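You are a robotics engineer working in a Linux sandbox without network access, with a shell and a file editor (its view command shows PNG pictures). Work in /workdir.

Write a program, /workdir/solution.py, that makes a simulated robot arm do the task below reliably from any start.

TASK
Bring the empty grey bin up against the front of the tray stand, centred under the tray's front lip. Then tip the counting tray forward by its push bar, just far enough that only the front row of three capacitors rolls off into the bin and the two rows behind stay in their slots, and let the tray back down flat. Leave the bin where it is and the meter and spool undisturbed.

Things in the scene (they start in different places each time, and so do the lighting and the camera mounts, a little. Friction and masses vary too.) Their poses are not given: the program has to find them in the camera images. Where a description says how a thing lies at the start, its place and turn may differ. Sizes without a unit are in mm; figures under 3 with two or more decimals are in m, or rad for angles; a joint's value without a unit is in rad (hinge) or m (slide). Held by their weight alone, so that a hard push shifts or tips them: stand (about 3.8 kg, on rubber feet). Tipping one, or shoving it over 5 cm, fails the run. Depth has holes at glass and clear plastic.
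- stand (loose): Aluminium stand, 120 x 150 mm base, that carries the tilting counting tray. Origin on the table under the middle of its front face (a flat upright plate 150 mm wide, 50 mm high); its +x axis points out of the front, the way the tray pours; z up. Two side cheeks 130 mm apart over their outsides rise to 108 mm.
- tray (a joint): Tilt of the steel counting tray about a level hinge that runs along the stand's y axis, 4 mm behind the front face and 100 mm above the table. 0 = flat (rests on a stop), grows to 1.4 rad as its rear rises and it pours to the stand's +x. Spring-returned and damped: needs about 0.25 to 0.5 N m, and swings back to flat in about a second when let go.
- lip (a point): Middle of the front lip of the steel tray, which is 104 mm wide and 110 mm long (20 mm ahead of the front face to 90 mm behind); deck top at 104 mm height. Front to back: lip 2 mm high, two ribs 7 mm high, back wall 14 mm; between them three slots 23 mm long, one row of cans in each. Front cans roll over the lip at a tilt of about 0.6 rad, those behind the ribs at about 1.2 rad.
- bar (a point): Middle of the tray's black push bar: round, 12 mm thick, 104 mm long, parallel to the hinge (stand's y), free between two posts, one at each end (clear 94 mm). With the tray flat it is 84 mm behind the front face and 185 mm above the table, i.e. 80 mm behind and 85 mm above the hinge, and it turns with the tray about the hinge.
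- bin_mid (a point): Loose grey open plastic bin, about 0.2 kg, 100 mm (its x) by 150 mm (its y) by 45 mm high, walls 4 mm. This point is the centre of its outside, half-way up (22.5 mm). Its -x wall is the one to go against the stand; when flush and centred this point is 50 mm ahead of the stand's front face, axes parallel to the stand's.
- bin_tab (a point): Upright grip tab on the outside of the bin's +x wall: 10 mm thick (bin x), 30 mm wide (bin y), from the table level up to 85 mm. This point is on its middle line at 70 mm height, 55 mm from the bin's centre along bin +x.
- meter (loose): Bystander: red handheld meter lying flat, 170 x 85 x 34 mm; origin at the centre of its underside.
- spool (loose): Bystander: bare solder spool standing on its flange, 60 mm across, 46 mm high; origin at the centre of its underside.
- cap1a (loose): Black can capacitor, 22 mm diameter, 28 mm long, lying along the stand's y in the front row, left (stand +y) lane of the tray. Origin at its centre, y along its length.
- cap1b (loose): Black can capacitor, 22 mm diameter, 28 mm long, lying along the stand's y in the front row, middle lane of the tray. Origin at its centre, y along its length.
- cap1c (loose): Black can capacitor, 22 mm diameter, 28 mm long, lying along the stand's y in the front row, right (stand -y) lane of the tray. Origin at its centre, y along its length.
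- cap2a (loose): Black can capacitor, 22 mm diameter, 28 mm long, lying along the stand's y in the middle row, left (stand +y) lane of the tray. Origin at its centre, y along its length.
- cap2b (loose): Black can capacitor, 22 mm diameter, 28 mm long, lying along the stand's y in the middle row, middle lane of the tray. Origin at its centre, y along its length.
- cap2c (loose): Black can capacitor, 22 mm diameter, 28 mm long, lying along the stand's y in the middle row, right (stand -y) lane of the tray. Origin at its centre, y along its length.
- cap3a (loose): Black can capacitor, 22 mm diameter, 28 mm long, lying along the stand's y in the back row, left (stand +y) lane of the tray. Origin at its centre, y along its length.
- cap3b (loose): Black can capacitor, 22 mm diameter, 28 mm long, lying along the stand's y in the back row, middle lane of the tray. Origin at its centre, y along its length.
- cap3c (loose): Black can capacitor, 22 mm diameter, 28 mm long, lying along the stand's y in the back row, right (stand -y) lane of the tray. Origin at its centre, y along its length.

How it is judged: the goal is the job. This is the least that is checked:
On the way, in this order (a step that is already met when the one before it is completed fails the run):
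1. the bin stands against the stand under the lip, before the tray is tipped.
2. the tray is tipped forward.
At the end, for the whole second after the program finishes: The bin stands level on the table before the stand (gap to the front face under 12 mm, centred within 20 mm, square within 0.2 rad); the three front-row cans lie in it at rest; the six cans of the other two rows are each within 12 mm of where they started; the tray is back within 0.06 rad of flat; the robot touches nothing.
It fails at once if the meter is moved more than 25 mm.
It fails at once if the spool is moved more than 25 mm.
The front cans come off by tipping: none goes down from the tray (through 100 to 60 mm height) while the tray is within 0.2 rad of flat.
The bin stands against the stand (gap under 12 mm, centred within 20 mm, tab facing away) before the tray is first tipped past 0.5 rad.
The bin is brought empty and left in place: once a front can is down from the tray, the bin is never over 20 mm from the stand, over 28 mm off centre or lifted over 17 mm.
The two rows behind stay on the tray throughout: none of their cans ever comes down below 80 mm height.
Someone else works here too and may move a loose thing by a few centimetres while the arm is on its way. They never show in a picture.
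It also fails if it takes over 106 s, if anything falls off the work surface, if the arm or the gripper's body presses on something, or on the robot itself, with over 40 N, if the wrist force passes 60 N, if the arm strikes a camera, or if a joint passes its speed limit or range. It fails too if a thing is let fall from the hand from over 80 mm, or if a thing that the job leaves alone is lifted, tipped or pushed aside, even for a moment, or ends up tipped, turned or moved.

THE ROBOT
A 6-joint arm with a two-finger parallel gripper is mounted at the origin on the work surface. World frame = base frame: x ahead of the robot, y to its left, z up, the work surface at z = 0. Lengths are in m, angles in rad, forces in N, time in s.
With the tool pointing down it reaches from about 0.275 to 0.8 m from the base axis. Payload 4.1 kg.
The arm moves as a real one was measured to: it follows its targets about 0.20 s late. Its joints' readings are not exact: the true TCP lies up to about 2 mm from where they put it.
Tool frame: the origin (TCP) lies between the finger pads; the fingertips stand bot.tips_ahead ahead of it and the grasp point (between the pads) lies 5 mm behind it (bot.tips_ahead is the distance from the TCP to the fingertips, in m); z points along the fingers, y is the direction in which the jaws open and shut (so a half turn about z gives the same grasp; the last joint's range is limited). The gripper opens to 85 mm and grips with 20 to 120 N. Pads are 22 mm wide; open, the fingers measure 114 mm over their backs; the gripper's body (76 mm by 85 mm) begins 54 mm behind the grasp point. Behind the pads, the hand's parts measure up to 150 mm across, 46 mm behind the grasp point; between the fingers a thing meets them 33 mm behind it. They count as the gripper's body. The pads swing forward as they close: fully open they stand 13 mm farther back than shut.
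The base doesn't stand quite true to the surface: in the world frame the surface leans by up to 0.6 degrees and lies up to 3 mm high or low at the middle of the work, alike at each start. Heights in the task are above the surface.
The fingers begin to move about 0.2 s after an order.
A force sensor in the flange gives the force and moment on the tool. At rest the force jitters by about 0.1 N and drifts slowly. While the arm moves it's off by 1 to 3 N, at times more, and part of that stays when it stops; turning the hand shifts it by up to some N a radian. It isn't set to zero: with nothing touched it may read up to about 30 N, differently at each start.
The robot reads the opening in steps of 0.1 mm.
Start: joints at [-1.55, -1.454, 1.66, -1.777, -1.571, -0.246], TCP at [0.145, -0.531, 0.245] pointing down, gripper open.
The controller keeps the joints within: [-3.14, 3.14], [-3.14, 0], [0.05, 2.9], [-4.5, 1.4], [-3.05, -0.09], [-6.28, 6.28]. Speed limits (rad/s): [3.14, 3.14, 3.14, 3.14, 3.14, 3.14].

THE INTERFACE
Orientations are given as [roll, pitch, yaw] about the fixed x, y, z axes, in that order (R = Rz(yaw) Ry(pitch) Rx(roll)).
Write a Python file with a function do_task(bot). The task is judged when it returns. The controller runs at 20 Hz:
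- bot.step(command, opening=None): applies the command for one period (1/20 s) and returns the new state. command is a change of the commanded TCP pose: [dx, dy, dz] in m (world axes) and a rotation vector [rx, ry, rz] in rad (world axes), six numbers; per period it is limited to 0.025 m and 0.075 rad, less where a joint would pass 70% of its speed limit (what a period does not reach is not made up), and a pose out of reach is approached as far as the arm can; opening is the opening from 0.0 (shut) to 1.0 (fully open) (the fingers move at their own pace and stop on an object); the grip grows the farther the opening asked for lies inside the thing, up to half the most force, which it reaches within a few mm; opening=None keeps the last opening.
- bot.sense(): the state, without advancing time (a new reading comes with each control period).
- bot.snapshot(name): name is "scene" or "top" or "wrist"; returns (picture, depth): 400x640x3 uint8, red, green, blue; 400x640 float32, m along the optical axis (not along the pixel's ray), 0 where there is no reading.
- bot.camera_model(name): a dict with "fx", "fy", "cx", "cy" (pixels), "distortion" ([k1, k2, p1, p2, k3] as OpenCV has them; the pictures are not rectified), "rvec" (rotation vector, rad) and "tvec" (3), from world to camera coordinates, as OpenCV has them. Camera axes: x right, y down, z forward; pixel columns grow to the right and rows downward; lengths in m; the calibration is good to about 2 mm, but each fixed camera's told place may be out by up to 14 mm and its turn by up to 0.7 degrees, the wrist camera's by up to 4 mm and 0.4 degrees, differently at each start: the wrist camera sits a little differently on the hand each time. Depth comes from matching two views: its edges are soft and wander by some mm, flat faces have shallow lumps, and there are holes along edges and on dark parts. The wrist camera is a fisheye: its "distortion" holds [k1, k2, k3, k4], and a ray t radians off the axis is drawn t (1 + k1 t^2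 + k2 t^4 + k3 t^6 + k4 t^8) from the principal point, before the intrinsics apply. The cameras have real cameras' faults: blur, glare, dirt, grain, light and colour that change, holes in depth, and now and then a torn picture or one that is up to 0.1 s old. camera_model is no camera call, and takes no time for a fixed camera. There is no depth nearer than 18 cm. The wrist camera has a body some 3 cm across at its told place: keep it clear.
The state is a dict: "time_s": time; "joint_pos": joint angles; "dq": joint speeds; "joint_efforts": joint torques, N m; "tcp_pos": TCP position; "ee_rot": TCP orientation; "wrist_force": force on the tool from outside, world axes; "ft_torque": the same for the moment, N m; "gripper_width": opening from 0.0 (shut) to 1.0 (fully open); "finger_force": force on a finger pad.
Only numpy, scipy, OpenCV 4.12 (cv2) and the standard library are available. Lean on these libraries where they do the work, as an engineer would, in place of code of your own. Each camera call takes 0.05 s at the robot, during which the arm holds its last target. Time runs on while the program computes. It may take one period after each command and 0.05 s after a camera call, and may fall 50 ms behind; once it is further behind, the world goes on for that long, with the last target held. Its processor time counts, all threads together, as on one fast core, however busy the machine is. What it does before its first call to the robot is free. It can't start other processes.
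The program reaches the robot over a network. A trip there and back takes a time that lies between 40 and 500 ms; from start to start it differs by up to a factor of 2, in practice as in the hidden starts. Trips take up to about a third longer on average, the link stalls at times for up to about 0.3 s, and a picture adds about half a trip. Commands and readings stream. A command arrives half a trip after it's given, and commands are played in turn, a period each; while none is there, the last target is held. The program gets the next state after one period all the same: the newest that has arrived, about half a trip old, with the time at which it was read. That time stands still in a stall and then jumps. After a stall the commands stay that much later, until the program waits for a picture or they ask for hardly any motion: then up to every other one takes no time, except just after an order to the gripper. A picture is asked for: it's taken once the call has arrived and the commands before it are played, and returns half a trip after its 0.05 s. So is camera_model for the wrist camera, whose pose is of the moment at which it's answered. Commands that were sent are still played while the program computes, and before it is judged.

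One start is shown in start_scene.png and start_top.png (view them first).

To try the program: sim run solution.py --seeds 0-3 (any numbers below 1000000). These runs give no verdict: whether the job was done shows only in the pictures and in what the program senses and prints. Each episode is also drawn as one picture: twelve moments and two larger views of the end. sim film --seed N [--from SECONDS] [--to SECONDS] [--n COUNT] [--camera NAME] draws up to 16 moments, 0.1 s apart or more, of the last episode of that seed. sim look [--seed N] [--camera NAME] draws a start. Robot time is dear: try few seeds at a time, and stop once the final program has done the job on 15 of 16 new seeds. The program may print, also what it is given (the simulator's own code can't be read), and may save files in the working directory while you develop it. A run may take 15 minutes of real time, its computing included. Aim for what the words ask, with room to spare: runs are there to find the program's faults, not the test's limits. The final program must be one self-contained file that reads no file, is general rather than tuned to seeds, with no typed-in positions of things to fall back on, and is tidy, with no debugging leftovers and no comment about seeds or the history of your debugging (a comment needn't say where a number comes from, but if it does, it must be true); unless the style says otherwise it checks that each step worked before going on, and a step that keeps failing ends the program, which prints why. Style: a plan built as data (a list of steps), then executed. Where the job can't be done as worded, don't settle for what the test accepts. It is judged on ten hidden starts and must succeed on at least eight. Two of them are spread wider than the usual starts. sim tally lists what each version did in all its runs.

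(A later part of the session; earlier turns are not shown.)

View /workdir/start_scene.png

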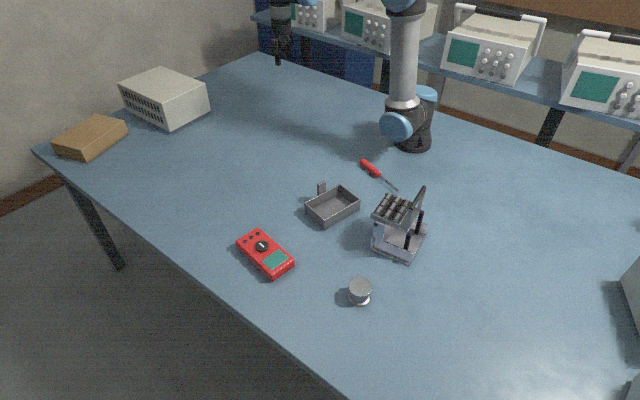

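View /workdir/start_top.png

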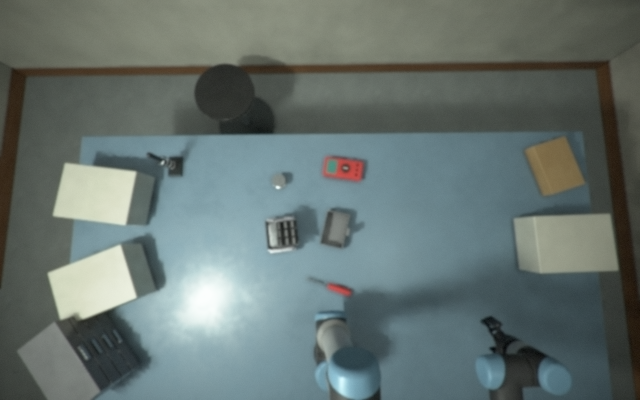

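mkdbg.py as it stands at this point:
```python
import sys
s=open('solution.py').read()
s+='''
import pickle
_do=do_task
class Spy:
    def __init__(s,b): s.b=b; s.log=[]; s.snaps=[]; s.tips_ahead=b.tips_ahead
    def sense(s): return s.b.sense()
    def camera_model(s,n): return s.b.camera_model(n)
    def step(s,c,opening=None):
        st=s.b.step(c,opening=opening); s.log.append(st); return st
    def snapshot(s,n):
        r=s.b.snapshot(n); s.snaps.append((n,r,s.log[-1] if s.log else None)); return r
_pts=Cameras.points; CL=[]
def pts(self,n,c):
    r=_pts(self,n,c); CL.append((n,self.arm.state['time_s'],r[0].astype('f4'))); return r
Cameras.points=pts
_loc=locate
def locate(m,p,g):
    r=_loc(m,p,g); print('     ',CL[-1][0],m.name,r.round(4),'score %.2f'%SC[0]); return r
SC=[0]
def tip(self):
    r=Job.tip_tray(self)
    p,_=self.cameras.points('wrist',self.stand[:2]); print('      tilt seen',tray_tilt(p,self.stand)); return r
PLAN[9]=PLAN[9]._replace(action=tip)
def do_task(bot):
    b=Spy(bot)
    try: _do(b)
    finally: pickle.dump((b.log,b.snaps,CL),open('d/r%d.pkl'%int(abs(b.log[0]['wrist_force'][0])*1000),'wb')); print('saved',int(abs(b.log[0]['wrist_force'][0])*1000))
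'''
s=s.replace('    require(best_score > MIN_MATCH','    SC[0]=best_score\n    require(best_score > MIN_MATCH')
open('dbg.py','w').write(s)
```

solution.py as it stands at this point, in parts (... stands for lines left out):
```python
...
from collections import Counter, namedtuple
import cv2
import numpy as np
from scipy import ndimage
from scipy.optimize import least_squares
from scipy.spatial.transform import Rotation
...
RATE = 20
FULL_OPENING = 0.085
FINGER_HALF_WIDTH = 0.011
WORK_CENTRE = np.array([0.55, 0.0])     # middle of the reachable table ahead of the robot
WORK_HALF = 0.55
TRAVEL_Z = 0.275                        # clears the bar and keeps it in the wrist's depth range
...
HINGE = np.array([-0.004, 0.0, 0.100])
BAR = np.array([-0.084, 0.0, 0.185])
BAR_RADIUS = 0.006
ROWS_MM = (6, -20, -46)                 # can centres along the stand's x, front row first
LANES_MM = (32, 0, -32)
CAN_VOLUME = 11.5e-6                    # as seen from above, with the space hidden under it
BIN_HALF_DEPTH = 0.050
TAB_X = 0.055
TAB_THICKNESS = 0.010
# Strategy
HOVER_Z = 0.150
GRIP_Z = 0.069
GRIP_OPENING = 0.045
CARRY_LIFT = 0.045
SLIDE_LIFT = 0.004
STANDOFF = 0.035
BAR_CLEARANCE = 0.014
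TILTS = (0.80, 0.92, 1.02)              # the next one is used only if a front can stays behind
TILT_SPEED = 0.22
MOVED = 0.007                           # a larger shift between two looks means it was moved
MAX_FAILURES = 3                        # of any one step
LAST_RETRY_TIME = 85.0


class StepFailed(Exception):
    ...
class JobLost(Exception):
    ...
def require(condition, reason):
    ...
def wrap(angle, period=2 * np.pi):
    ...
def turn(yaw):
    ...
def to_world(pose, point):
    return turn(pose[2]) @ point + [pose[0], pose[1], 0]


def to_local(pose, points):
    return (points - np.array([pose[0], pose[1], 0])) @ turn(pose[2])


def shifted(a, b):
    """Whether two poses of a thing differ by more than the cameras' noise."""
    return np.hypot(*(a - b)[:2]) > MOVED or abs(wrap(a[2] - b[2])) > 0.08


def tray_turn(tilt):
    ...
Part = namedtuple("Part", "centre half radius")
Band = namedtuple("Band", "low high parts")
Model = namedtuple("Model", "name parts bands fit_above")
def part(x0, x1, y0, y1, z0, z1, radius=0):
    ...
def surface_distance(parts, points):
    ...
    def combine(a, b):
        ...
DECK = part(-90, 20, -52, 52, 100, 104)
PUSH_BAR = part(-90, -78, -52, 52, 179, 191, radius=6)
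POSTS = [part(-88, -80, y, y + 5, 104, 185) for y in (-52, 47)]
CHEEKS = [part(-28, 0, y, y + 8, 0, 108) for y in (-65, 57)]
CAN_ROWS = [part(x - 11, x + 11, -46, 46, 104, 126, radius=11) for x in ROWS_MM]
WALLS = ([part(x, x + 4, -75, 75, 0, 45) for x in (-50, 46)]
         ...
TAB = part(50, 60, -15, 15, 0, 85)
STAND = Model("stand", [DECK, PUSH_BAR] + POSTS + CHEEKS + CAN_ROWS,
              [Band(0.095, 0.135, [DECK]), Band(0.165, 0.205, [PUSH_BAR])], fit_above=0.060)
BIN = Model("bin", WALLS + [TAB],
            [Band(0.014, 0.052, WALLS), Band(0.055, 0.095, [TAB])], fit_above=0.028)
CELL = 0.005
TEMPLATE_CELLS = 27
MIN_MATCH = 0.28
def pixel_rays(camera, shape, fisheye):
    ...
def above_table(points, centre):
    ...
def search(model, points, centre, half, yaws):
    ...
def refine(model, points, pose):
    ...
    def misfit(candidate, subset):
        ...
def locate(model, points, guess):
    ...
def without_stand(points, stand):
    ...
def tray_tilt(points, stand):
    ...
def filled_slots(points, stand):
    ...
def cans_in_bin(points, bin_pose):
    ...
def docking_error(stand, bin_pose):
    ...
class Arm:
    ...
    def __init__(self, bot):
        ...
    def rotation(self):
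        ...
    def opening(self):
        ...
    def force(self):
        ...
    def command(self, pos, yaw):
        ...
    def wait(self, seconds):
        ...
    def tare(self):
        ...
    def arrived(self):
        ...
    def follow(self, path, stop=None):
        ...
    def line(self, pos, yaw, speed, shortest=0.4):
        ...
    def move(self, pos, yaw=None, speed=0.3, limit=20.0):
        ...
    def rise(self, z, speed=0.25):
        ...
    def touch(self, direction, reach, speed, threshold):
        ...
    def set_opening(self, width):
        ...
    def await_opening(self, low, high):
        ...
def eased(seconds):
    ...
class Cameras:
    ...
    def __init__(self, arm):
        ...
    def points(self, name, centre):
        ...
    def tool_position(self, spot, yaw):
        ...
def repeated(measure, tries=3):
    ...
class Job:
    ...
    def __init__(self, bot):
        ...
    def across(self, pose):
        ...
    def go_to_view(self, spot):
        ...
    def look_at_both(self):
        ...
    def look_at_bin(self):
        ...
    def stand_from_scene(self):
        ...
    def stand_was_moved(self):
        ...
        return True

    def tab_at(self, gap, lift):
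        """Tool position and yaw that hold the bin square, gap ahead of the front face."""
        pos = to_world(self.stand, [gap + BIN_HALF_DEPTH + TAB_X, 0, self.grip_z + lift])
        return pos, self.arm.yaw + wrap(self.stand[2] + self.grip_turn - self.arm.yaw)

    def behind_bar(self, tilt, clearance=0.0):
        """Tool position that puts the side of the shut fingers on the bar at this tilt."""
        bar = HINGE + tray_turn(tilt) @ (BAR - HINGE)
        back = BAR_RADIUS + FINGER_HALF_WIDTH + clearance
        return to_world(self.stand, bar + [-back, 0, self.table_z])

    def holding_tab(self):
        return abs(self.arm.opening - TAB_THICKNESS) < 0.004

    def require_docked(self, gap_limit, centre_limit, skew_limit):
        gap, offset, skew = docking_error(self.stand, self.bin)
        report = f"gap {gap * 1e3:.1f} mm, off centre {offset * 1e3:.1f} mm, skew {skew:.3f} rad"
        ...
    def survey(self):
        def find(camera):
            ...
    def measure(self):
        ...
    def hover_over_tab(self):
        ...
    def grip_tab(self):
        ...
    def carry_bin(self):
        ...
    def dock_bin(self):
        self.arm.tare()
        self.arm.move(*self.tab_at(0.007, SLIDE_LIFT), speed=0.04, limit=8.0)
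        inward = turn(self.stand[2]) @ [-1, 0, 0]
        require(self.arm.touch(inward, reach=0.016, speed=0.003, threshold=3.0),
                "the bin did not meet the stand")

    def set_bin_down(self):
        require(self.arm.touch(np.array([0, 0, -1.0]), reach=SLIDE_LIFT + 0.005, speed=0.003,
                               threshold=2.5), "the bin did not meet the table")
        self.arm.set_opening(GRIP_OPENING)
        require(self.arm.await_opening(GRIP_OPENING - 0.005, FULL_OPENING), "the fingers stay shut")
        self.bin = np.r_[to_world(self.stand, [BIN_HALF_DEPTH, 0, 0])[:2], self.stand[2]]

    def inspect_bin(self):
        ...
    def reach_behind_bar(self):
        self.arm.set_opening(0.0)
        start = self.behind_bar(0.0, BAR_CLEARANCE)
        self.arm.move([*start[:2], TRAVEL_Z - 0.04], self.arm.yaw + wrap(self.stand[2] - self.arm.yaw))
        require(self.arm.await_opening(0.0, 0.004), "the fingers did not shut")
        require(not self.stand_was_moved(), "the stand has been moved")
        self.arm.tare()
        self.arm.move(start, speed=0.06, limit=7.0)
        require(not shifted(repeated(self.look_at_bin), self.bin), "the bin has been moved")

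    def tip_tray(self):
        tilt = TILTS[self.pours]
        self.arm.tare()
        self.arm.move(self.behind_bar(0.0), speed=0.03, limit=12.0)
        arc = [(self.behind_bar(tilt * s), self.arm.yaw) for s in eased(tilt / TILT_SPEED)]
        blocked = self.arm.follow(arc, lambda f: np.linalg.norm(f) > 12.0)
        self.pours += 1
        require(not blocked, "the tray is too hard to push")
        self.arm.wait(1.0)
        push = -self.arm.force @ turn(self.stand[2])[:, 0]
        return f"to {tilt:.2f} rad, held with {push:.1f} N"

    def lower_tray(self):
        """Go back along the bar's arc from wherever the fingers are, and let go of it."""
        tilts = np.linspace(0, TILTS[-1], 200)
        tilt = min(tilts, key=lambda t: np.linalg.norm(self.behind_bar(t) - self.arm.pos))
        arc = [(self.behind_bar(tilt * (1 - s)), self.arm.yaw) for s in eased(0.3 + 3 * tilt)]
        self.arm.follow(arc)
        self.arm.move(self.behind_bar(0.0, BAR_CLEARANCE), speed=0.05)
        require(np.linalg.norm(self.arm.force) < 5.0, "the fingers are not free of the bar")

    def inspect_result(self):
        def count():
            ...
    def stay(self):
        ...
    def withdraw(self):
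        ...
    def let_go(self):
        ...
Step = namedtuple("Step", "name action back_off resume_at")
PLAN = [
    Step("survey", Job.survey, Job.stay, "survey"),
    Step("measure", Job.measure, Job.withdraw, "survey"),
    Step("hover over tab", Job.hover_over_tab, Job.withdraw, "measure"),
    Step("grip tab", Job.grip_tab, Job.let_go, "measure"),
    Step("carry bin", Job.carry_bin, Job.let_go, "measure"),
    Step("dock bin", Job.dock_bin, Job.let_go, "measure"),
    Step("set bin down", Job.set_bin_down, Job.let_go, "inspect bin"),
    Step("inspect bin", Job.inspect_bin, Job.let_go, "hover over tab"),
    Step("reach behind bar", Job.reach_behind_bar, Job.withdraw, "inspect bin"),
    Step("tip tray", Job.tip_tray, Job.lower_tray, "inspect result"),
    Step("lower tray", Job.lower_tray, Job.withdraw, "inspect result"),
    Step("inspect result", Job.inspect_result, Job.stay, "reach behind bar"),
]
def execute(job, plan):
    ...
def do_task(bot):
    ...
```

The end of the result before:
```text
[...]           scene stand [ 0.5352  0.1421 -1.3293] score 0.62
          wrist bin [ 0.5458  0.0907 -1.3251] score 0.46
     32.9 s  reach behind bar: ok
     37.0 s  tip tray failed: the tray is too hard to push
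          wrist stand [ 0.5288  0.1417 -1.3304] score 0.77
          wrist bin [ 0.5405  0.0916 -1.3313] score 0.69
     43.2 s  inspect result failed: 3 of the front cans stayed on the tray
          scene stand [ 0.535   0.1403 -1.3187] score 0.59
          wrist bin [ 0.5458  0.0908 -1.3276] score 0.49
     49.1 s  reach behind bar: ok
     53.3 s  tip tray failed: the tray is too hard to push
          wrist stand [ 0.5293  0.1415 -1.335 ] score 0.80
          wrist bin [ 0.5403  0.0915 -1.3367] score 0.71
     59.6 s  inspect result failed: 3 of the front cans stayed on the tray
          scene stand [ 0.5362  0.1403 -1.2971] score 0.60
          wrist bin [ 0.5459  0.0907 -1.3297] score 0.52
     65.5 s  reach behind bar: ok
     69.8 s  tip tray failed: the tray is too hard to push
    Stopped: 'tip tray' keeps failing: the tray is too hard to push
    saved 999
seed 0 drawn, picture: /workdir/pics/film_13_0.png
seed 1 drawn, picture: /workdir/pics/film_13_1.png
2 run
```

```bash
cd /workdir; cat > lg.py <<'E'
import pickle,sys,numpy as np
np.set_printoptions(precision=4,suppress=True,linewidth=150)
L=pickle.load(open('d/r%s.pkl'%sys.argv[1],'rb'))[0]
a,b,k=map(float,sys.argv[2:5]); L=[s for s in L if a<=s['time_s']<=b]
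for s in L[::int(k)]: print('%.2f'%s['time_s'],s['tcp_pos'],(s['wrist_force']-L[0]['wrist_force']).round(1),(s['ft_torque']-L[0]['ft_torque']).round(2),'%.1f'%(s['gripper_width']*85))
E
python3 lg.py 999 33 38 2; echo; python3 lg.py 4091 34.3 45 4; echo; python3 lg.py 4091 18.5 25.5 2; sim film --seed 1 --from 33 --to 38 --n 6
```

View /workdir/pics/film_13_0.png

```text
33.27 [0.5015 0.2542 0.1849] [0. 0. 0.] [0. 0. 0.] 0.0
33.37 [0.5015 0.2542 0.1849] [-0.2  0.1  0.3] [ 0.01 -0.03 -0.  ] 0.0
33.48 [0.5015 0.2542 0.1849] [-0.1 -0.2  0.1] [ 0.01 -0.02  0.01] 0.0
33.57 [0.5015 0.2542 0.1849] [-0.3  0.2  0.4] [ 0.02 -0.03  0.01] 0.0
33.67 [0.5015 0.2542 0.1849] [-0.1  0.2  0.3] [ 0.   -0.02  0.  ] 0.0
33.77 [0.5016 0.254  0.1849] [-0.2  0.3  0. ] [ 0.02 -0.01  0.01] 0.0
33.88 [0.5017 0.2535 0.1849] [-0.3  0.2  0.4] [ 0.02 -0.02  0.02] 0.0
33.98 [0.502  0.2521 0.1849] [ 0.2 -0.2 -0.5] [ 0.03 -0.02  0.02] 0.0
34.07 [0.5025 0.2503 0.1849] [ 0.2 -0.2 -0.2] [ 0.02 -0.03  0.02] 0.0
34.17 [0.5031 0.2478 0.1849] [-0.2  0.3 -0.6] [ 0.02 -0.03  0.01] 0.0
34.27 [0.5037 0.2453 0.1849] [-0.5  0.2  0.2] [-0.01 -0.03 -0.01] 0.0
34.38 [0.5042 0.2432 0.1849] [-0.4 -0.2 -0.2] [-0.   -0.03  0.  ] 0.0
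34.47 [0.5046 0.2419 0.1849] [-0.3  0.  -0.2] [-0.01 -0.03  0.  ] 0.0
34.57 [0.5047 0.2411 0.1849] [-0.2  0.4  0.1] [ 0.   -0.01  0.01] 0.0
34.67 [0.5048 0.2408 0.1849] [-0.4  0.4 -0.1] [ 0.02 -0.02  0.01] 0.0
34.77 [0.5049 0.2407 0.1849] [-0.1  0.5 -0.3] [ 0.02 -0.02  0.  ] 0.0
34.87 [0.5049 0.2406 0.1849] [-0.   0.5 -0.4] [ 0.   -0.04 -0.  ] 0.0
34.96 [0.5049 0.2405 0.1849] [-0.1  0.2 -0. ] [ 0.01 -0.02  0.01] 0.0
35.08 [0.5049 0.2403 0.1852] [-0.2  0.4 -0.3] [0.   0.01 0.  ] 0.0
35.17 [0.505  0.2398 0.1856] [ 0.   0.3 -0.2] [ 0.02 -0.03  0.  ] 0.0
35.27 [0.5052 0.2391 0.1862] [-0.3  0.6 -0.3] [ 0.01 -0.03  0.01] 0.0
35.37 [0.5054 0.2383 0.187 ] [-0.2  0.8 -0.6] [ 0.02 -0.02 -0.01] 0.0
35.48 [0.5058 0.237  0.1882] [0.  0.5 0.2] [ 0.02 -0.01  0.  ] 0.0
35.58 [0.506  0.2358 0.1893] [-0.1  3.  -2.4] [ 0.71 -0.05  0.01] 0.0
35.67 [0.5064 0.2342 0.1907] [-0.2  3.8 -1.3] [0.92 0.08 0.01] 0.0
35.77 [0.5068 0.2326 0.1922] [-1.3  4.8  0. ] [ 1.11  0.23 -0.  ] 0.0
35.88 [0.5073 0.2304 0.194 ] [-1.9  6.   1. ] [ 1.38  0.41 -0.02] 0.0
35.98 [0.5079 0.2282 0.1958] [-2.7  6.9  2.9] [ 1.63  0.65 -0.02] 0.0
36.07 [0.5085 0.2261 0.1975] [-3.4  8.   3.9] [ 1.87  0.86 -0.  ] 0.0
36.17 [0.5092 0.2233 0.1996] [-4.8  8.6  5.8] [ 2.14  1.14 -0.03] 0.0
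36.27 [0.5098 0.2208 0.2013] [-6.   9.9  8.3] [ 2.39  1.35 -0.01] 0.0
36.37 [0.5106 0.2179 0.2032] [-6.2  9.7 10.6] [ 2.59  1.57 -0.02] 0.0
36.48 [0.5114 0.2146 0.2052] [-6.8 10.3 11.6] [ 2.61  1.71 -0.03] 0.0
36.57 [0.5121 0.2119 0.2066] [-5.6  9.2 11.6] [ 2.32  1.48 -0.01] 0.0
36.67 [0.5116 0.2147 0.205 ] [-1.2  4.8  6.3] [1.35 0.29 0.  ] 0.0
36.77 [0.5105 0.2188 0.2025] [1.7 4.3 0.8] [ 1.03 -0.3   0.03] 0.0
36.87 [0.5099 0.2207 0.2014] [ 1.5  2.8 -0.5] [ 0.82 -0.39  0.02] 0.0
36.98 [0.5097 0.2216 0.2008] [ 1.2  2.3 -0.9] [ 0.71 -0.35  0.05] -0.0
37.07 [0.5096 0.2219 0.2006] [ 1.4  2.4 -1.3] [ 0.68 -0.36  0.02] -0.0
37.17 [0.5095 0.2221 0.2005] [ 1.5  2.4 -1.5] [ 0.66 -0.36  0.03] -0.0
37.27 [0.5095 0.2221 0.2004] [ 1.1  2.5 -1.2] [ 0.72 -0.34  0.02] -0.0
37.37 [0.5095 0.2223 0.2001] [0.9 4.2 0.8] [ 0.97 -0.18  0.02] -0.0
37.48 [0.5093 0.2232 0.1993] [0.9 3.8 1.4] [ 1.04 -0.13  0.03] -0.0
37.56 [0.509  0.2245 0.1984] [0.8 4.1 0.9] [ 0.96 -0.2   0.02] -0.0
37.67 [0.5084 0.227  0.1965] [ 1.6  3.  -0.2] [ 0.75 -0.35  0.04] -0.0
37.77 [0.5077 0.2295 0.1944] [ 1.5  2.  -1.8] [ 0.54 -0.29  0.02] -0.0
37.88 [0.5069 0.2323 0.1922] [ 0.4  1.1 -1.2] [ 0.41 -0.11  0.02] -0.0
37.98 [0.5062 0.2349 0.1899] [-0.2  1.9 -1.5] [ 0.39 -0.    0.01] -0.0

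34.61 [0.4749 0.2425 0.1875] [0. 0. 0.] [0. 0. 0.] 0.0
34.81 [0.4749 0.2425 0.1875] [ 0.3  0.  -0.1] [0.01 0.01 0.01] 0.0
35.01 [0.4749 0.2425 0.1875] [ 0.2 -0.  -0.1] [-0.    0.02  0.01] 0.0
35.20 [0.4746 0.2415 0.1875] [-0.2  0.5 -0.1] [0.01 0.02 0.  ] 0.0
35.41 [0.4736 0.2374 0.1875] [-0.1  0.4 -0.7] [0.01 0.02 0.  ] 0.0
35.60 [0.4724 0.2325 0.1875] [-0.2  0.3 -0.4] [0.01 0.03 0.  ] 0.0
35.80 [0.4717 0.2296 0.1875] [-0.   0.3 -0.5] [-0.01  0.02  0.01] 0.0
36.00 [0.4715 0.229  0.1875] [-0.3  0.3  0.1] [0.02 0.02 0.01] 0.0
36.21 [0.4715 0.2289 0.1875] [-0.2  0.1 -0.2] [0.02 0.   0.01] 0.0
36.41 [0.4713 0.2284 0.188 ] [ 0.1  2.1 -2.3] [ 0.37 -0.12  0.01] 0.0
36.61 [0.4709 0.227  0.1894] [ 0.9  2.9 -2.5] [ 0.64 -0.22 -0.  ] 0.0
36.81 [0.4704 0.2245 0.1916] [ 0.8  3.1 -1.7] [ 0.81 -0.23 -0.  ] 0.0
37.01 [0.4695 0.2212 0.1946] [ 1.5  4.3 -1. ] [ 1.06 -0.17 -0.01] 0.0
37.21 [0.4685 0.217  0.198 ] [0.9 4.7 0.6] [ 1.33 -0.11  0.  ] 0.0
37.41 [0.4673 0.212  0.2016] [0.7 6.8 2.6] [ 1.66 -0.02 -0.01] 0.0
37.61 [0.4659 0.2063 0.2053] [-0.4  7.9  4.2] [ 2.    0.15 -0.01] 0.0
37.81 [0.4644 0.2001 0.2088] [-0.7  9.   7.3] [ 2.16  0.14 -0.02] 0.0
38.01 [0.4628 0.1932 0.2118] [0.5 7.9 6.9] [ 1.78 -0.13 -0.  ] 0.0
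38.21 [0.4611 0.1861 0.2143] [1.7 5.9 5.8] [ 1.5  -0.26 -0.  ] 0.0
38.41 [0.4593 0.179  0.2162] [1.1 4.9 5.3] [ 1.32 -0.22  0.  ] 0.0
38.61 [0.4576 0.1721 0.2177] [0.3 5.  3.5] [ 1.12 -0.18 -0.  ] 0.0
38.81 [0.456  0.1657 0.2186] [0.8 4.4 3.3] [ 0.99 -0.15  0.  ] 0.0
39.01 [0.4545 0.1599 0.2192] [0.8 4.  3.4] [ 0.93 -0.12 -0.01] 0.0
39.21 [0.4533 0.1549 0.2194] [0.3 3.9 2.4] [ 0.82 -0.16  0.  ] -0.0
39.41 [0.4522 0.1509 0.2194] [0.8 3.2 1.6] [ 0.75 -0.16  0.01] -0.0
39.61 [0.4516 0.1482 0.2194] [0.6 3.8 2.8] [ 0.73 -0.04 -0.01] 0.0
39.81 [0.4512 0.1468 0.2193] [0.1 2.9 2.5] [ 0.68 -0.05  0.  ] 0.0
40.00 [0.4512 0.1465 0.2193] [0.4 3.4 2.5] [ 0.66 -0.06  0.03] 0.0
40.20 [0.4511 0.1464 0.2193] [0.4 3.5 2.5] [ 0.67 -0.04  0.01] 0.0
40.41 [0.4511 0.1464 0.2193] [0.2 3.4 2.3] [ 0.66 -0.05  0.  ] 0.0
40.61 [0.4511 0.1464 0.2193] [0.4 3.1 2.3] [ 0.67 -0.05 -0.  ] 0.0
40.80 [0.4512 0.1464 0.2193] [0.4 3.2 2.4] [ 0.67 -0.05 -0.  ] 0.0
41.32 [0.4511 0.1464 0.2193] [0.4 3.3 2.5] [ 0.67 -0.06  0.01] 0.0
41.51 [0.4512 0.1465 0.2193] [0.1 3.4 2.3] [ 0.64 -0.01  0.  ] 0.0
41.72 [0.4515 0.148  0.2193] [0.4 2.7 1.2] [ 0.6  -0.07  0.01] 0.0
41.91 [0.4524 0.1514 0.2193] [0.6 1.4 0.2] [ 0.5  -0.19  0.01] 0.0
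42.12 [0.4538 0.1574 0.219 ] [ 1.3  1.1 -2.1] [ 0.41 -0.29 -0.  ] 0.0
42.32 [0.4556 0.1648 0.2182] [ 0.8  0.5 -1.8] [ 0.38 -0.17  0.01] -0.0
42.52 [0.4577 0.1734 0.2168] [ 0.2  0.8 -1.5] [ 0.35 -0.14  0.01] 0.0
42.72 [0.46   0.1825 0.2145] [ 0.6  1.  -1.5] [ 0.36 -0.14 -0.  ] 0.0
42.92 [0.4623 0.1917 0.2113] [ 0.2  1.  -2.1] [ 0.34 -0.13 -0.  ] 0.0
43.11 [0.4644 0.2004 0.2075] [ 0.4  1.6 -1.5] [ 0.34 -0.13  0.02] 0.0
43.32 [0.4666 0.209  0.2027] [ 0.3  0.5 -1. ] [ 0.35 -0.11 -0.01] 0.0
43.52 [0.4683 0.2162 0.198 ] [ 0.6  1.3 -1.7] [ 0.37 -0.14  0.  ] 0.0
43.71 [0.4697 0.2217 0.1938] [ 0.9  1.1 -1.9] [ 0.39 -0.13  0.02] 0.0
43.88 [0.4705 0.2253 0.1908] [ 1.   0.9 -1.8] [ 0.41 -0.15  0.01] -0.0
44.12 [0.4712 0.2283 0.1881] [ 0.7  1.4 -1.9] [ 0.44 -0.17 -0.  ] -0.0
44.32 [0.4715 0.2288 0.1876] [-0.2 -0.2 -0.4] [-0.    0.01  0.  ] 0.0
44.52 [0.4716 0.2294 0.1875] [ 0.2 -0.1 -0.3] [-0.03  0.02  0.  ] 0.0
44.72 [0.4728 0.2342 0.1875] [ 0.3 -0.5 -0.9] [-0.01  0.03  0.02] 0.0
44.92 [0.4743 0.2403 0.1875] [ 0.   0.7 -0.5] [0.02 0.01 0.01] 0.0

18.52 [0.4156 0.0079 0.0747] [0. 0. 0.] [0. 0. 0.] 8.9
18.62 [0.4165 0.0114 0.0747] [-0.   0.7 -0. ] [0.   0.02 0.01] 8.9
18.72 [0.4173 0.0148 0.0747] [0.3 0.3 0. ] [-0.01  0.01  0.03] 8.9
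18.82 [0.418  0.0177 0.0747] [0.2 1.3 0.1] [0.   0.01 0.01] 8.9
18.91 [0.4186 0.0198 0.0747] [ 1.  -0.  -0.1] [ 0.01 -0.01 -0.01] 8.9
19.01 [0.4189 0.0213 0.0747] [ 0.3 -0.2 -0.4] [ 0.01  0.01 -0.01] 8.9
19.12 [0.4191 0.022  0.0747] [0.6 0.1 0.3] [ 0.01 -0.   -0.  ] 8.9
19.22 [0.4192 0.0223 0.0747] [0.5 0.4 0. ] [-0.    0.01 -0.  ] 8.9
19.32 [0.4192 0.0224 0.0747] [ 0.5  0.2 -0.2] [-0.02  0.    0.  ] 8.9
19.42 [0.4192 0.0224 0.0747] [0.5 0.  0.1] [-0.    0.01  0.02] 8.9
19.52 [0.4192 0.0224 0.0747] [0.5 0.2 0.1] [0.01 0.01 0.01] 8.9
19.62 [0.4192 0.0225 0.0747] [0.6 0.2 0. ] [-0.01  0.01  0.01] 8.9
19.72 [0.4193 0.0226 0.0747] [0.3 0.2 0.2] [-0.01  0.01  0.  ] 8.9
19.82 [0.4193 0.0228 0.0747] [ 0.3 -0.   0.2] [0.   0.   0.01] 8.9
19.92 [0.4194 0.0231 0.0747] [0.5 0.  0. ] [-0.  0. -0.] 8.9
20.02 [0.4195 0.0234 0.0747] [ 0.4  0.3 -0.1] [-0.02  0.02  0.01] 8.9
20.12 [0.4196 0.0237 0.0747] [0.3 0.3 0.2] [0.01 0.02 0.02] 8.9
20.22 [0.4196 0.024  0.0747] [0.2 0.2 0.2] [-0.    0.02  0.01] 8.9
20.32 [0.4197 0.0242 0.0747] [0.6 0.2 0.1] [ 0.01  0.01 -0.01] 8.9
20.42 [0.4198 0.0245 0.0747] [0.5 0.1 0.1] [-0.01  0.01  0.01] 8.9
20.52 [0.4198 0.0248 0.0747] [ 0.4 -0.   0. ] [-0.01  0.01  0.01] 8.9
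20.62 [0.4199 0.0251 0.0747] [ 0.8  0.2 -0.2] [-0.   -0.    0.02] 8.9
20.72 [0.42   0.0254 0.0747] [ 0.6  0.1 -0.2] [ 0.   -0.02 -0.  ] 8.9
20.82 [0.4201 0.0257 0.0747] [0.5 0.1 0. ] [-0.02  0.   -0.01] 8.9
20.92 [0.4201 0.026  0.0747] [ 0.1  0.2 -0.2] [0.   0.01 0.  ] 8.9
21.02 [0.4202 0.0263 0.0747] [0.2 0.3 0.1] [-0.01  0.   -0.  ] 8.9
21.12 [0.4203 0.0266 0.0747] [ 0.4  0.4 -0.2] [ 0.    0.01 -0.02] 8.9
21.22 [0.4204 0.0268 0.0747] [ 0.8 -0.   0.3] [0.01 0.03 0.02] 8.9
21.32 [0.4204 0.0271 0.0747] [ 0.2  0.6 -0.3] [-0.01  0.    0.02] 8.9
21.41 [0.4205 0.0274 0.0747] [0.2 0.8 0.5] [-0.01  0.02  0.01] 8.9
21.51 [0.4206 0.0277 0.0747] [ 0.2  0.6 -0.1] [-0.01  0.02  0.01] 8.9
21.62 [0.4206 0.028  0.0747] [ 0.4  0.5 -0.1] [0.01 0.01 0.02] 8.9
21.72 [0.4207 0.0283 0.0747] [ 0.6  0.3 -0.1] [-0.02  0.02  0.01] 8.9
21.82 [0.4208 0.0286 0.0747] [ 0.5 -0.1  0.1] [-0.2   0.07  0.01] 8.9
21.92 [0.4209 0.0287 0.0748] [-0.1 -2.1  1.1] [-0.69  0.16  0.08] 8.9
22.02 [0.4209 0.0288 0.0748] [-1.1 -4.6  1.3] [-1.33  0.45  0.07] 8.9
22.12 [0.421  0.0289 0.0748] [-1.9 -7.1  1.9] [-1.95  0.67  0.09] 8.9
22.22 [0.421  0.029  0.0748] [-2.8 -9.4  2.5] [-2.57  0.9   0.09] 8.9
22.32 [0.421  0.029  0.0748] [-2.9 -9.3  2.4] [-2.63  0.9   0.09] 8.9
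22.42 [0.421  0.0288 0.0748] [-0.5 -4.8  0.5] [-1.49  0.28  0.07] 8.9
22.52 [0.4209 0.0287 0.0747] [ 0.1 -1.9  0.1] [-0.83  0.1   0.03] 8.9
22.62 [0.4208 0.0287 0.0747] [ 0.2 -1.4  0. ] [-0.55  0.06  0.02] 8.9
22.72 [0.4208 0.0286 0.0746] [ 0.2 -1.4  0.4] [-0.48  0.08  0.03] 8.9
22.82 [0.4208 0.0286 0.0744] [ 0.4 -0.8  0.4] [-0.45  0.1   0.02] 8.9
22.92 [0.4208 0.0286 0.0742] [ 0.1 -1.1  1. ] [-0.45  0.11  0.01] 8.9
23.01 [0.4208 0.0286 0.0739] [-0.2 -1.1  1.1] [-0.48  0.14  0.02] 8.9
23.12 [0.4208 0.0286 0.0736] [ 0.  -1.6  1.1] [-0.53  0.16  0.03] 8.9
23.22 [0.4208 0.0286 0.0733] [-0.2 -1.4  1.1] [-0.54  0.17  0.06] 8.9
23.31 [0.4208 0.0286 0.073 ] [-0.3 -1.4  1.1] [-0.55  0.18  0.03] 8.9
23.42 [0.4208 0.0286 0.0727] [-0.3 -1.6  1.3] [-0.59  0.18  0.06] 8.9
23.52 [0.4208 0.0285 0.0724] [-0.4 -1.4  1.3] [-0.61  0.18  0.04] 8.9
23.62 [0.4208 0.0285 0.0721] [-0.2 -2.   1.2] [-0.65  0.19  0.03] 8.9
23.72 [0.4208 0.0285 0.0718] [-0.5 -2.   1.6] [-0.67  0.2   0.03] 8.9
23.81 [0.4208 0.0285 0.0716] [-1.4 -2.   3.5] [-0.66  0.44  0.1 ] 8.9
23.92 [0.421  0.0285 0.0715] [-3.9 -1.8 10.4] [-0.55  1.04  0.13] 8.9
24.02 [0.4212 0.0285 0.0714] [-5.2 -1.2 15.6] [-0.5   1.38  0.15] 8.9
24.06 [0.4212 0.0284 0.0714] [-5.6 -1.4 17.8] [-0.47  1.54  0.16] 8.9
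24.06 [0.4212 0.0284 0.0714] [-5.6 -1.4 17.8] [-0.47  1.54  0.16] 8.9
24.31 [0.4214 0.0283 0.0714] [ 0.6 -1.7  7. ] [-0.53  0.02  0.08] 8.9
24.41 [0.4211 0.0283 0.0715] [ 1.1 -1.2  3.1] [-0.48 -0.2   0.  ] 8.9
24.51 [0.421  0.0283 0.0715] [ 1.  -1.4  2.1] [-0.47 -0.22  0.01] 8.9
24.62 [0.4209 0.0284 0.0715] [0.7 0.6 1.9] [ 0.08 -0.03 -0.  ] 11.3
24.72 [0.4209 0.0285 0.0715] [0.2 0.3 1.9] [0.09 0.01 0.02] 25.9
24.82 [0.4209 0.0285 0.0715] [0.1 0.4 2. ] [ 0.1  -0.02  0.02] 40.7
24.92 [0.4209 0.0285 0.0715] [0.3 0.4 2. ] [ 0.11 -0.    0.01] 45.0
25.02 [0.4209 0.0285 0.0715] [0.2 0.7 2.1] [ 0.08 -0.    0.02] 45.0
25.12 [0.4209 0.0285 0.0715] [0.2 0.1 2.1] [ 0.09 -0.    0.  ] 45.0
25.22 [0.4209 0.0285 0.0715] [0.3 0.3 2.1] [ 0.09 -0.02  0.01] 45.0
25.32 [0.4209 0.0285 0.0715] [0.3 0.3 1.9] [ 0.09 -0.02 -0.  ] 45.0
25.41 [0.4208 0.0285 0.0723] [0.4 1.  1.3] [ 0.07 -0.02  0.01] 45.0
picture: /workdir/pics/part_0_1.png
```

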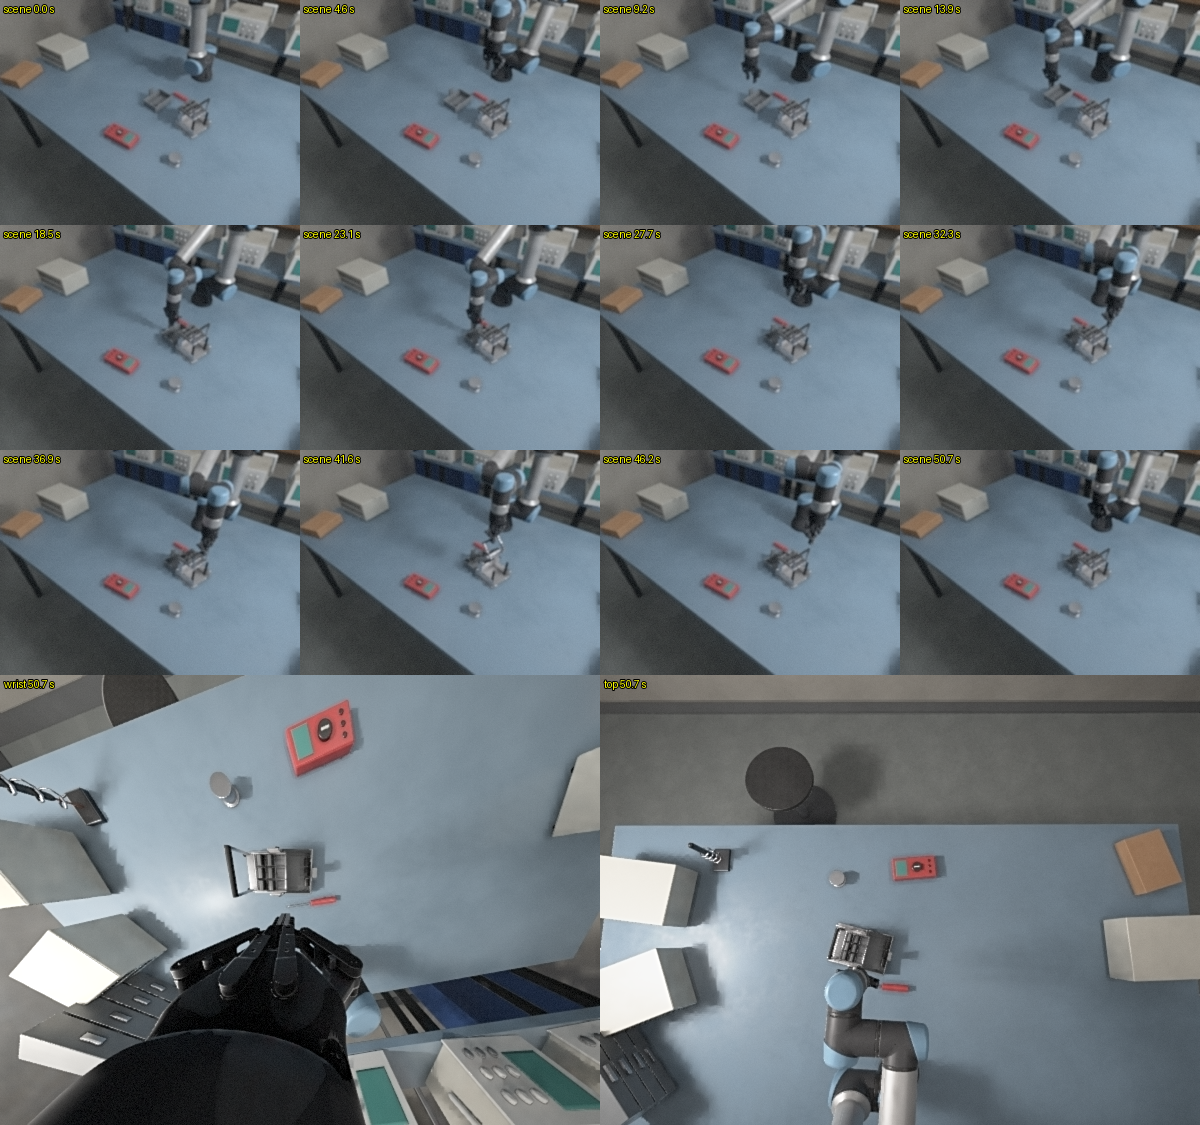

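```bash
cd /workdir; python3 - <<'E'
s=open('solution.py').read()
def rep(a,b):
    global s
    assert s.count(a)==1,a
    s=s.replace(a,b)
rep('''BAR_CLEARANCE = 0.014
''','''BAR_DEPTH = 0.024                       # fingertips below the bar's centre as the push begins
CLEAR_TILT = -0.17                      # the bar's arc, continued backwards to clear the bar
''')
a=s.index('    def behind_bar'); b=s.index('    def holding_tab')
s=s[:a]+'''    def behind_bar(self, tilt):
        """Tool position that puts the side of the shut fingers on the bar at this tilt.

        The bar turns against the grippy pads, and would jam if it had to slide up them. So the
        fingers rise by as much as the bar rolls, and at first by a little more.
        """
        bar = HINGE + tray_turn(tilt) @ (BAR - HINGE)
        climb = BAR_RADIUS * tilt + 0.010 * min(tilt, 0.6)
        up = self.table_z + self.arm.bot.tips_ahead - BAR_DEPTH + climb
        return to_world(self.stand, bar + [-BAR_RADIUS - FINGER_HALF_WIDTH, 0, up])

    def bar_arc(self, start, end, speed):
        return [(self.behind_bar(start + s * (end - start)), self.arm.yaw)
                for s in eased(0.3 + abs(end - start) / speed)]

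'''+s[b:]
rep("self.behind_bar(0.0, BAR_CLEARANCE)\n        self.arm.move([*","self.behind_bar(CLEAR_TILT)\n        self.arm.move([*")
rep('''        self.arm.move(self.behind_bar(0.0), speed=0.03, limit=12.0)
        arc = [(self.behind_bar(tilt * s), self.arm.yaw) for s in eased(tilt / TILT_SPEED)]
''','''        arc = self.bar_arc(CLEAR_TILT, tilt, TIP_SPEED)
''')
rep("TILT_SPEED = 0.22","TIP_SPEED = 0.18\nLOWER_SPEED = 0.30")
rep('''np.linspace(0, TILTS[-1], 200)''','np.linspace(CLEAR_TILT, TILTS[-1], 200)')
rep('''        arc = [(self.behind_bar(tilt * (1 - s)), self.arm.yaw) for s in eased(0.3 + 3 * tilt)]
        self.arm.follow(arc)
        self.arm.move(self.behind_bar(0.0, BAR_CLEARANCE), speed=0.05)
''','''        self.arm.follow(self.bar_arc(tilt, CLEAR_TILT, LOWER_SPEED))
''')
rep("reach=0.016, speed=0.003","reach=0.016, speed=0.002")
rep("reach=SLIDE_LIFT + 0.005, speed=0.003,\n                               threshold=2.5","reach=SLIDE_LIFT + 0.004, speed=0.0012,\n                               threshold=2.5")
rep('''def shifted(a, b):''','def shifted(a, b, distance=MOVED):')
rep("> MOVED or","> distance or")
rep('''        require(not shifted(repeated(self.look_at_bin), self.bin), "the bin has been moved")''',
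'''        # The hand has turned since the last look, and the camera's mounting error with it.
        require(not shifted(repeated(self.look_at_bin), self.bin, 2 * MOVED),
                "the bin has been moved")''')
open('solution.py','w').write(s)
E
python3 mkdbg.py; sim run dbg.py --seeds 1-4
```

```text
seed 1: ran (53.48 s, 0.65 s of it while the program computed)
  peaks (forces smoothed over 0.04 s; joint_speed as a share of its limit): {'wrist_N': 11.0, 'joint_speed': 0.44}
  printed:
      0.3 s  survey: ok
          wrist stand [ 0.5281  0.1424 -1.3313] score 0.82
          wrist bin [ 0.5608 -0.0218 -1.3979] score 0.78
          scene stand [ 0.5348  0.1427 -1.3354] score 0.56
      5.5 s  measure: ok
          wrist bin [ 0.5607 -0.0204 -1.3981] score 0.67
      8.4 s  hover over tab: ok
     12.0 s  grip tab: ok
          scene stand [ 0.5347  0.1419 -1.3263] score 0.62
          scene stand [ 0.5355  0.1423 -1.3202] score 0.59
     16.9 s  carry bin: ok
     21.5 s  dock bin: ok
     26.1 s  set bin down: ok
          wrist stand [ 0.5285  0.1424 -1.3336] score 0.79
          wrist bin [ 0.5404  0.0914 -1.3246] score 0.65
          scene stand [ 0.5347  0.1422 -1.3255] score 0.56
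     29.1 s  inspect bin: gap 2.3 mm, off centre -0.4 mm, skew 0.009 rad
          scene stand [ 0.5339  0.142  -1.3252] score 0.58
          wrist bin [ 0.5458  0.091  -1.3328] score 0.35
     35.7 s  reach behind bar: ok
          tilt seen 0.8400000000000001
     43.3 s  tip tray: to 0.80 rad, held with 2.8 N
     47.6 s  lower tray: ok
          wrist stand [ 0.5294  0.1422 -1.3327] score 0.76
          wrist bin [ 0.5403  0.091  -1.3386] score 0.64
     51.6 s  inspect result: 3.6 cans in the bin by volume, gap 2.4 mm, off centre -1.5 mm, skew -0.006 rad
    Done.
    saved 999
seed 2: ran (55.56 s, 0.66 s of it while the program computed)
  peaks (forces smoothed over 0.04 s; joint_speed as a share of its limit): {'wrist_N': 18.18, 'joint_speed': 0.42}
  printed:
      0.4 s  survey: ok
          wrist stand [ 0.5465  0.1157 -1.7891] score 0.83
          wrist bin [ 0.5243 -0.0743 -2.0961] score 0.79
          scene stand [ 0.544   0.1282 -1.7552] score 0.60
      5.3 s  measure: ok
          wrist bin [ 0.524  -0.0724 -2.0943] score 0.62
      8.2 s  hover over tab: ok
     11.9 s  grip tab: ok
          scene stand [ 0.5431  0.129  -1.7744] score 0.60
          scene stand [ 0.5432  0.129  -1.7667] score 0.65
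     17.1 s  carry bin: ok
     23.6 s  dock bin: ok
     28.0 s  set bin down: ok
          wrist stand [ 0.547   0.1157 -1.7852] score 0.79
          wrist bin [ 0.5352  0.0639 -1.7921] score 0.62
          scene stand [ 0.5444  0.1291 -1.7608] score 0.60
     31.0 s  inspect bin: gap 3.1 mm, off centre -0.6 mm, skew -0.007 rad
          scene stand [ 0.5441  0.129  -1.7672] score 0.56
          wrist bin [ 0.537   0.0684 -1.7915] score 0.37
     37.8 s  reach behind bar: ok
          tilt seen 0.7800000000000002
     45.5 s  tip tray: to 0.80 rad, held with 3.2 N
     49.7 s  lower tray: ok
          wrist stand [ 0.5463  0.1164 -1.7901] score 0.81
          wrist bin [ 0.5351  0.0643 -1.7913] score 0.62
     53.7 s  inspect result: 3.6 cans in the bin by volume, gap 3.2 mm, off centre 0.3 mm, skew -0.001 rad
    Done.
    saved 304
seed 3: ran (56.17 s, 0.65 s of it while the program computed)
  peaks (forces smoothed over 0.04 s; joint_speed as a share of its limit): {'wrist_N': 16.38, 'joint_speed': 0.43}
  printed:
      0.4 s  survey: ok
          wrist stand [ 0.5683  0.1244 -1.528 ] score 0.81
          wrist bin [ 0.5691 -0.0249 -1.7625] score 0.81
          scene stand [ 0.5725  0.1274 -1.5011] score 0.57
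      5.5 s  measure: ok
          wrist bin [ 0.569  -0.0244 -1.7609] score 0.65
      8.3 s  hover over tab: ok
     12.1 s  grip tab: ok
          scene stand [ 0.5724  0.1279 -1.4932] score 0.60
          scene stand [ 0.5737  0.1281 -1.4814] score 0.61
     17.0 s  carry bin: ok
     23.4 s  dock bin: ok
     28.2 s  set bin down: ok
          wrist stand [ 0.5691  0.1243 -1.5273] score 0.79
          wrist bin [ 0.5705  0.0725 -1.5231] score 0.71
          scene stand [ 0.5725  0.1277 -1.5034] score 0.60
     31.2 s  inspect bin: gap 1.9 mm, off centre -0.8 mm, skew 0.004 rad
          scene stand [ 0.5709  0.128  -1.508 ] score 0.60
          wrist bin [ 0.5706  0.0722 -1.5314] score 0.37
     38.1 s  reach behind bar: ok
          tilt seen 0.8600000000000001
     45.8 s  tip tray: to 0.80 rad, held with 3.4 N
     50.2 s  lower tray: ok
          wrist stand [ 0.5687  0.1244 -1.5262] score 0.77
          wrist bin [ 0.5703  0.0722 -1.522 ] score 0.60
     54.2 s  inspect result: 3.8 cans in the bin by volume, gap 2.2 mm, off centre -0.7 mm, skew 0.004 rad
    Done.
    saved 3462
seed 4: ran (54.49 s, 0.72 s of it while the program computed)
  peaks (forces smoothed over 0.04 s; joint_speed as a share of its limit): {'wrist_N': 14.37, 'joint_speed': 0.42}
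  printed:
      0.4 s  survey: ok
          wrist stand [ 0.5526  0.1411 -1.7798] score 0.81
          wrist bin [ 0.5016 -0.0432 -2.0092] score 0.72
          scene stand [ 0.544   0.1406 -1.7536] score 0.62
      5.6 s  measure: ok
          wrist bin [ 0.5004 -0.0427 -2.0066] score 0.62
      8.4 s  hover over tab: ok
     12.1 s  grip tab: ok
          scene stand [ 0.5444  0.1407 -1.7645] score 0.60
          scene stand [ 0.5433  0.1416 -1.7736] score 0.65
     17.1 s  carry bin: ok
     22.9 s  dock bin: ok
     27.4 s  set bin down: ok
          wrist stand [ 0.5524  0.1411 -1.7871] score 0.80
          wrist bin [ 0.5422  0.0899 -1.7788] score 0.65
          scene stand [ 0.5433  0.1416 -1.7713] score 0.62
     30.4 s  inspect bin: gap 2.2 mm, off centre 1.0 mm, skew 0.008 rad
          scene stand [ 0.5437  0.1417 -1.763 ] score 0.59
          wrist bin [ 0.5413  0.0891 -1.7835] score 0.45
     37.0 s  reach behind bar: ok
          tilt seen 0.8800000000000001
     44.6 s  tip tray: to 0.80 rad, held with 3.0 N
     48.8 s  lower tray: ok
          wrist stand [ 0.552   0.1412 -1.7866] score 0.78
          wrist bin [ 0.5418  0.0898 -1.7824] score 0.68
     52.7 s  inspect result: 3.4 cans in the bin by volume, gap 2.4 mm, off centre 1.1 mm, skew 0.004 rad
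    Done.
    saved 8910
seed 1 drawn, picture: /workdir/pics/film_17_1.png
seed 2 drawn, picture: /workdir/pics/film_17_2.png
seed 3 drawn, picture: /workdir/pics/film_17_3.png
seed 4 drawn, picture: /workdir/pics/film_17_4.png
4 run
```

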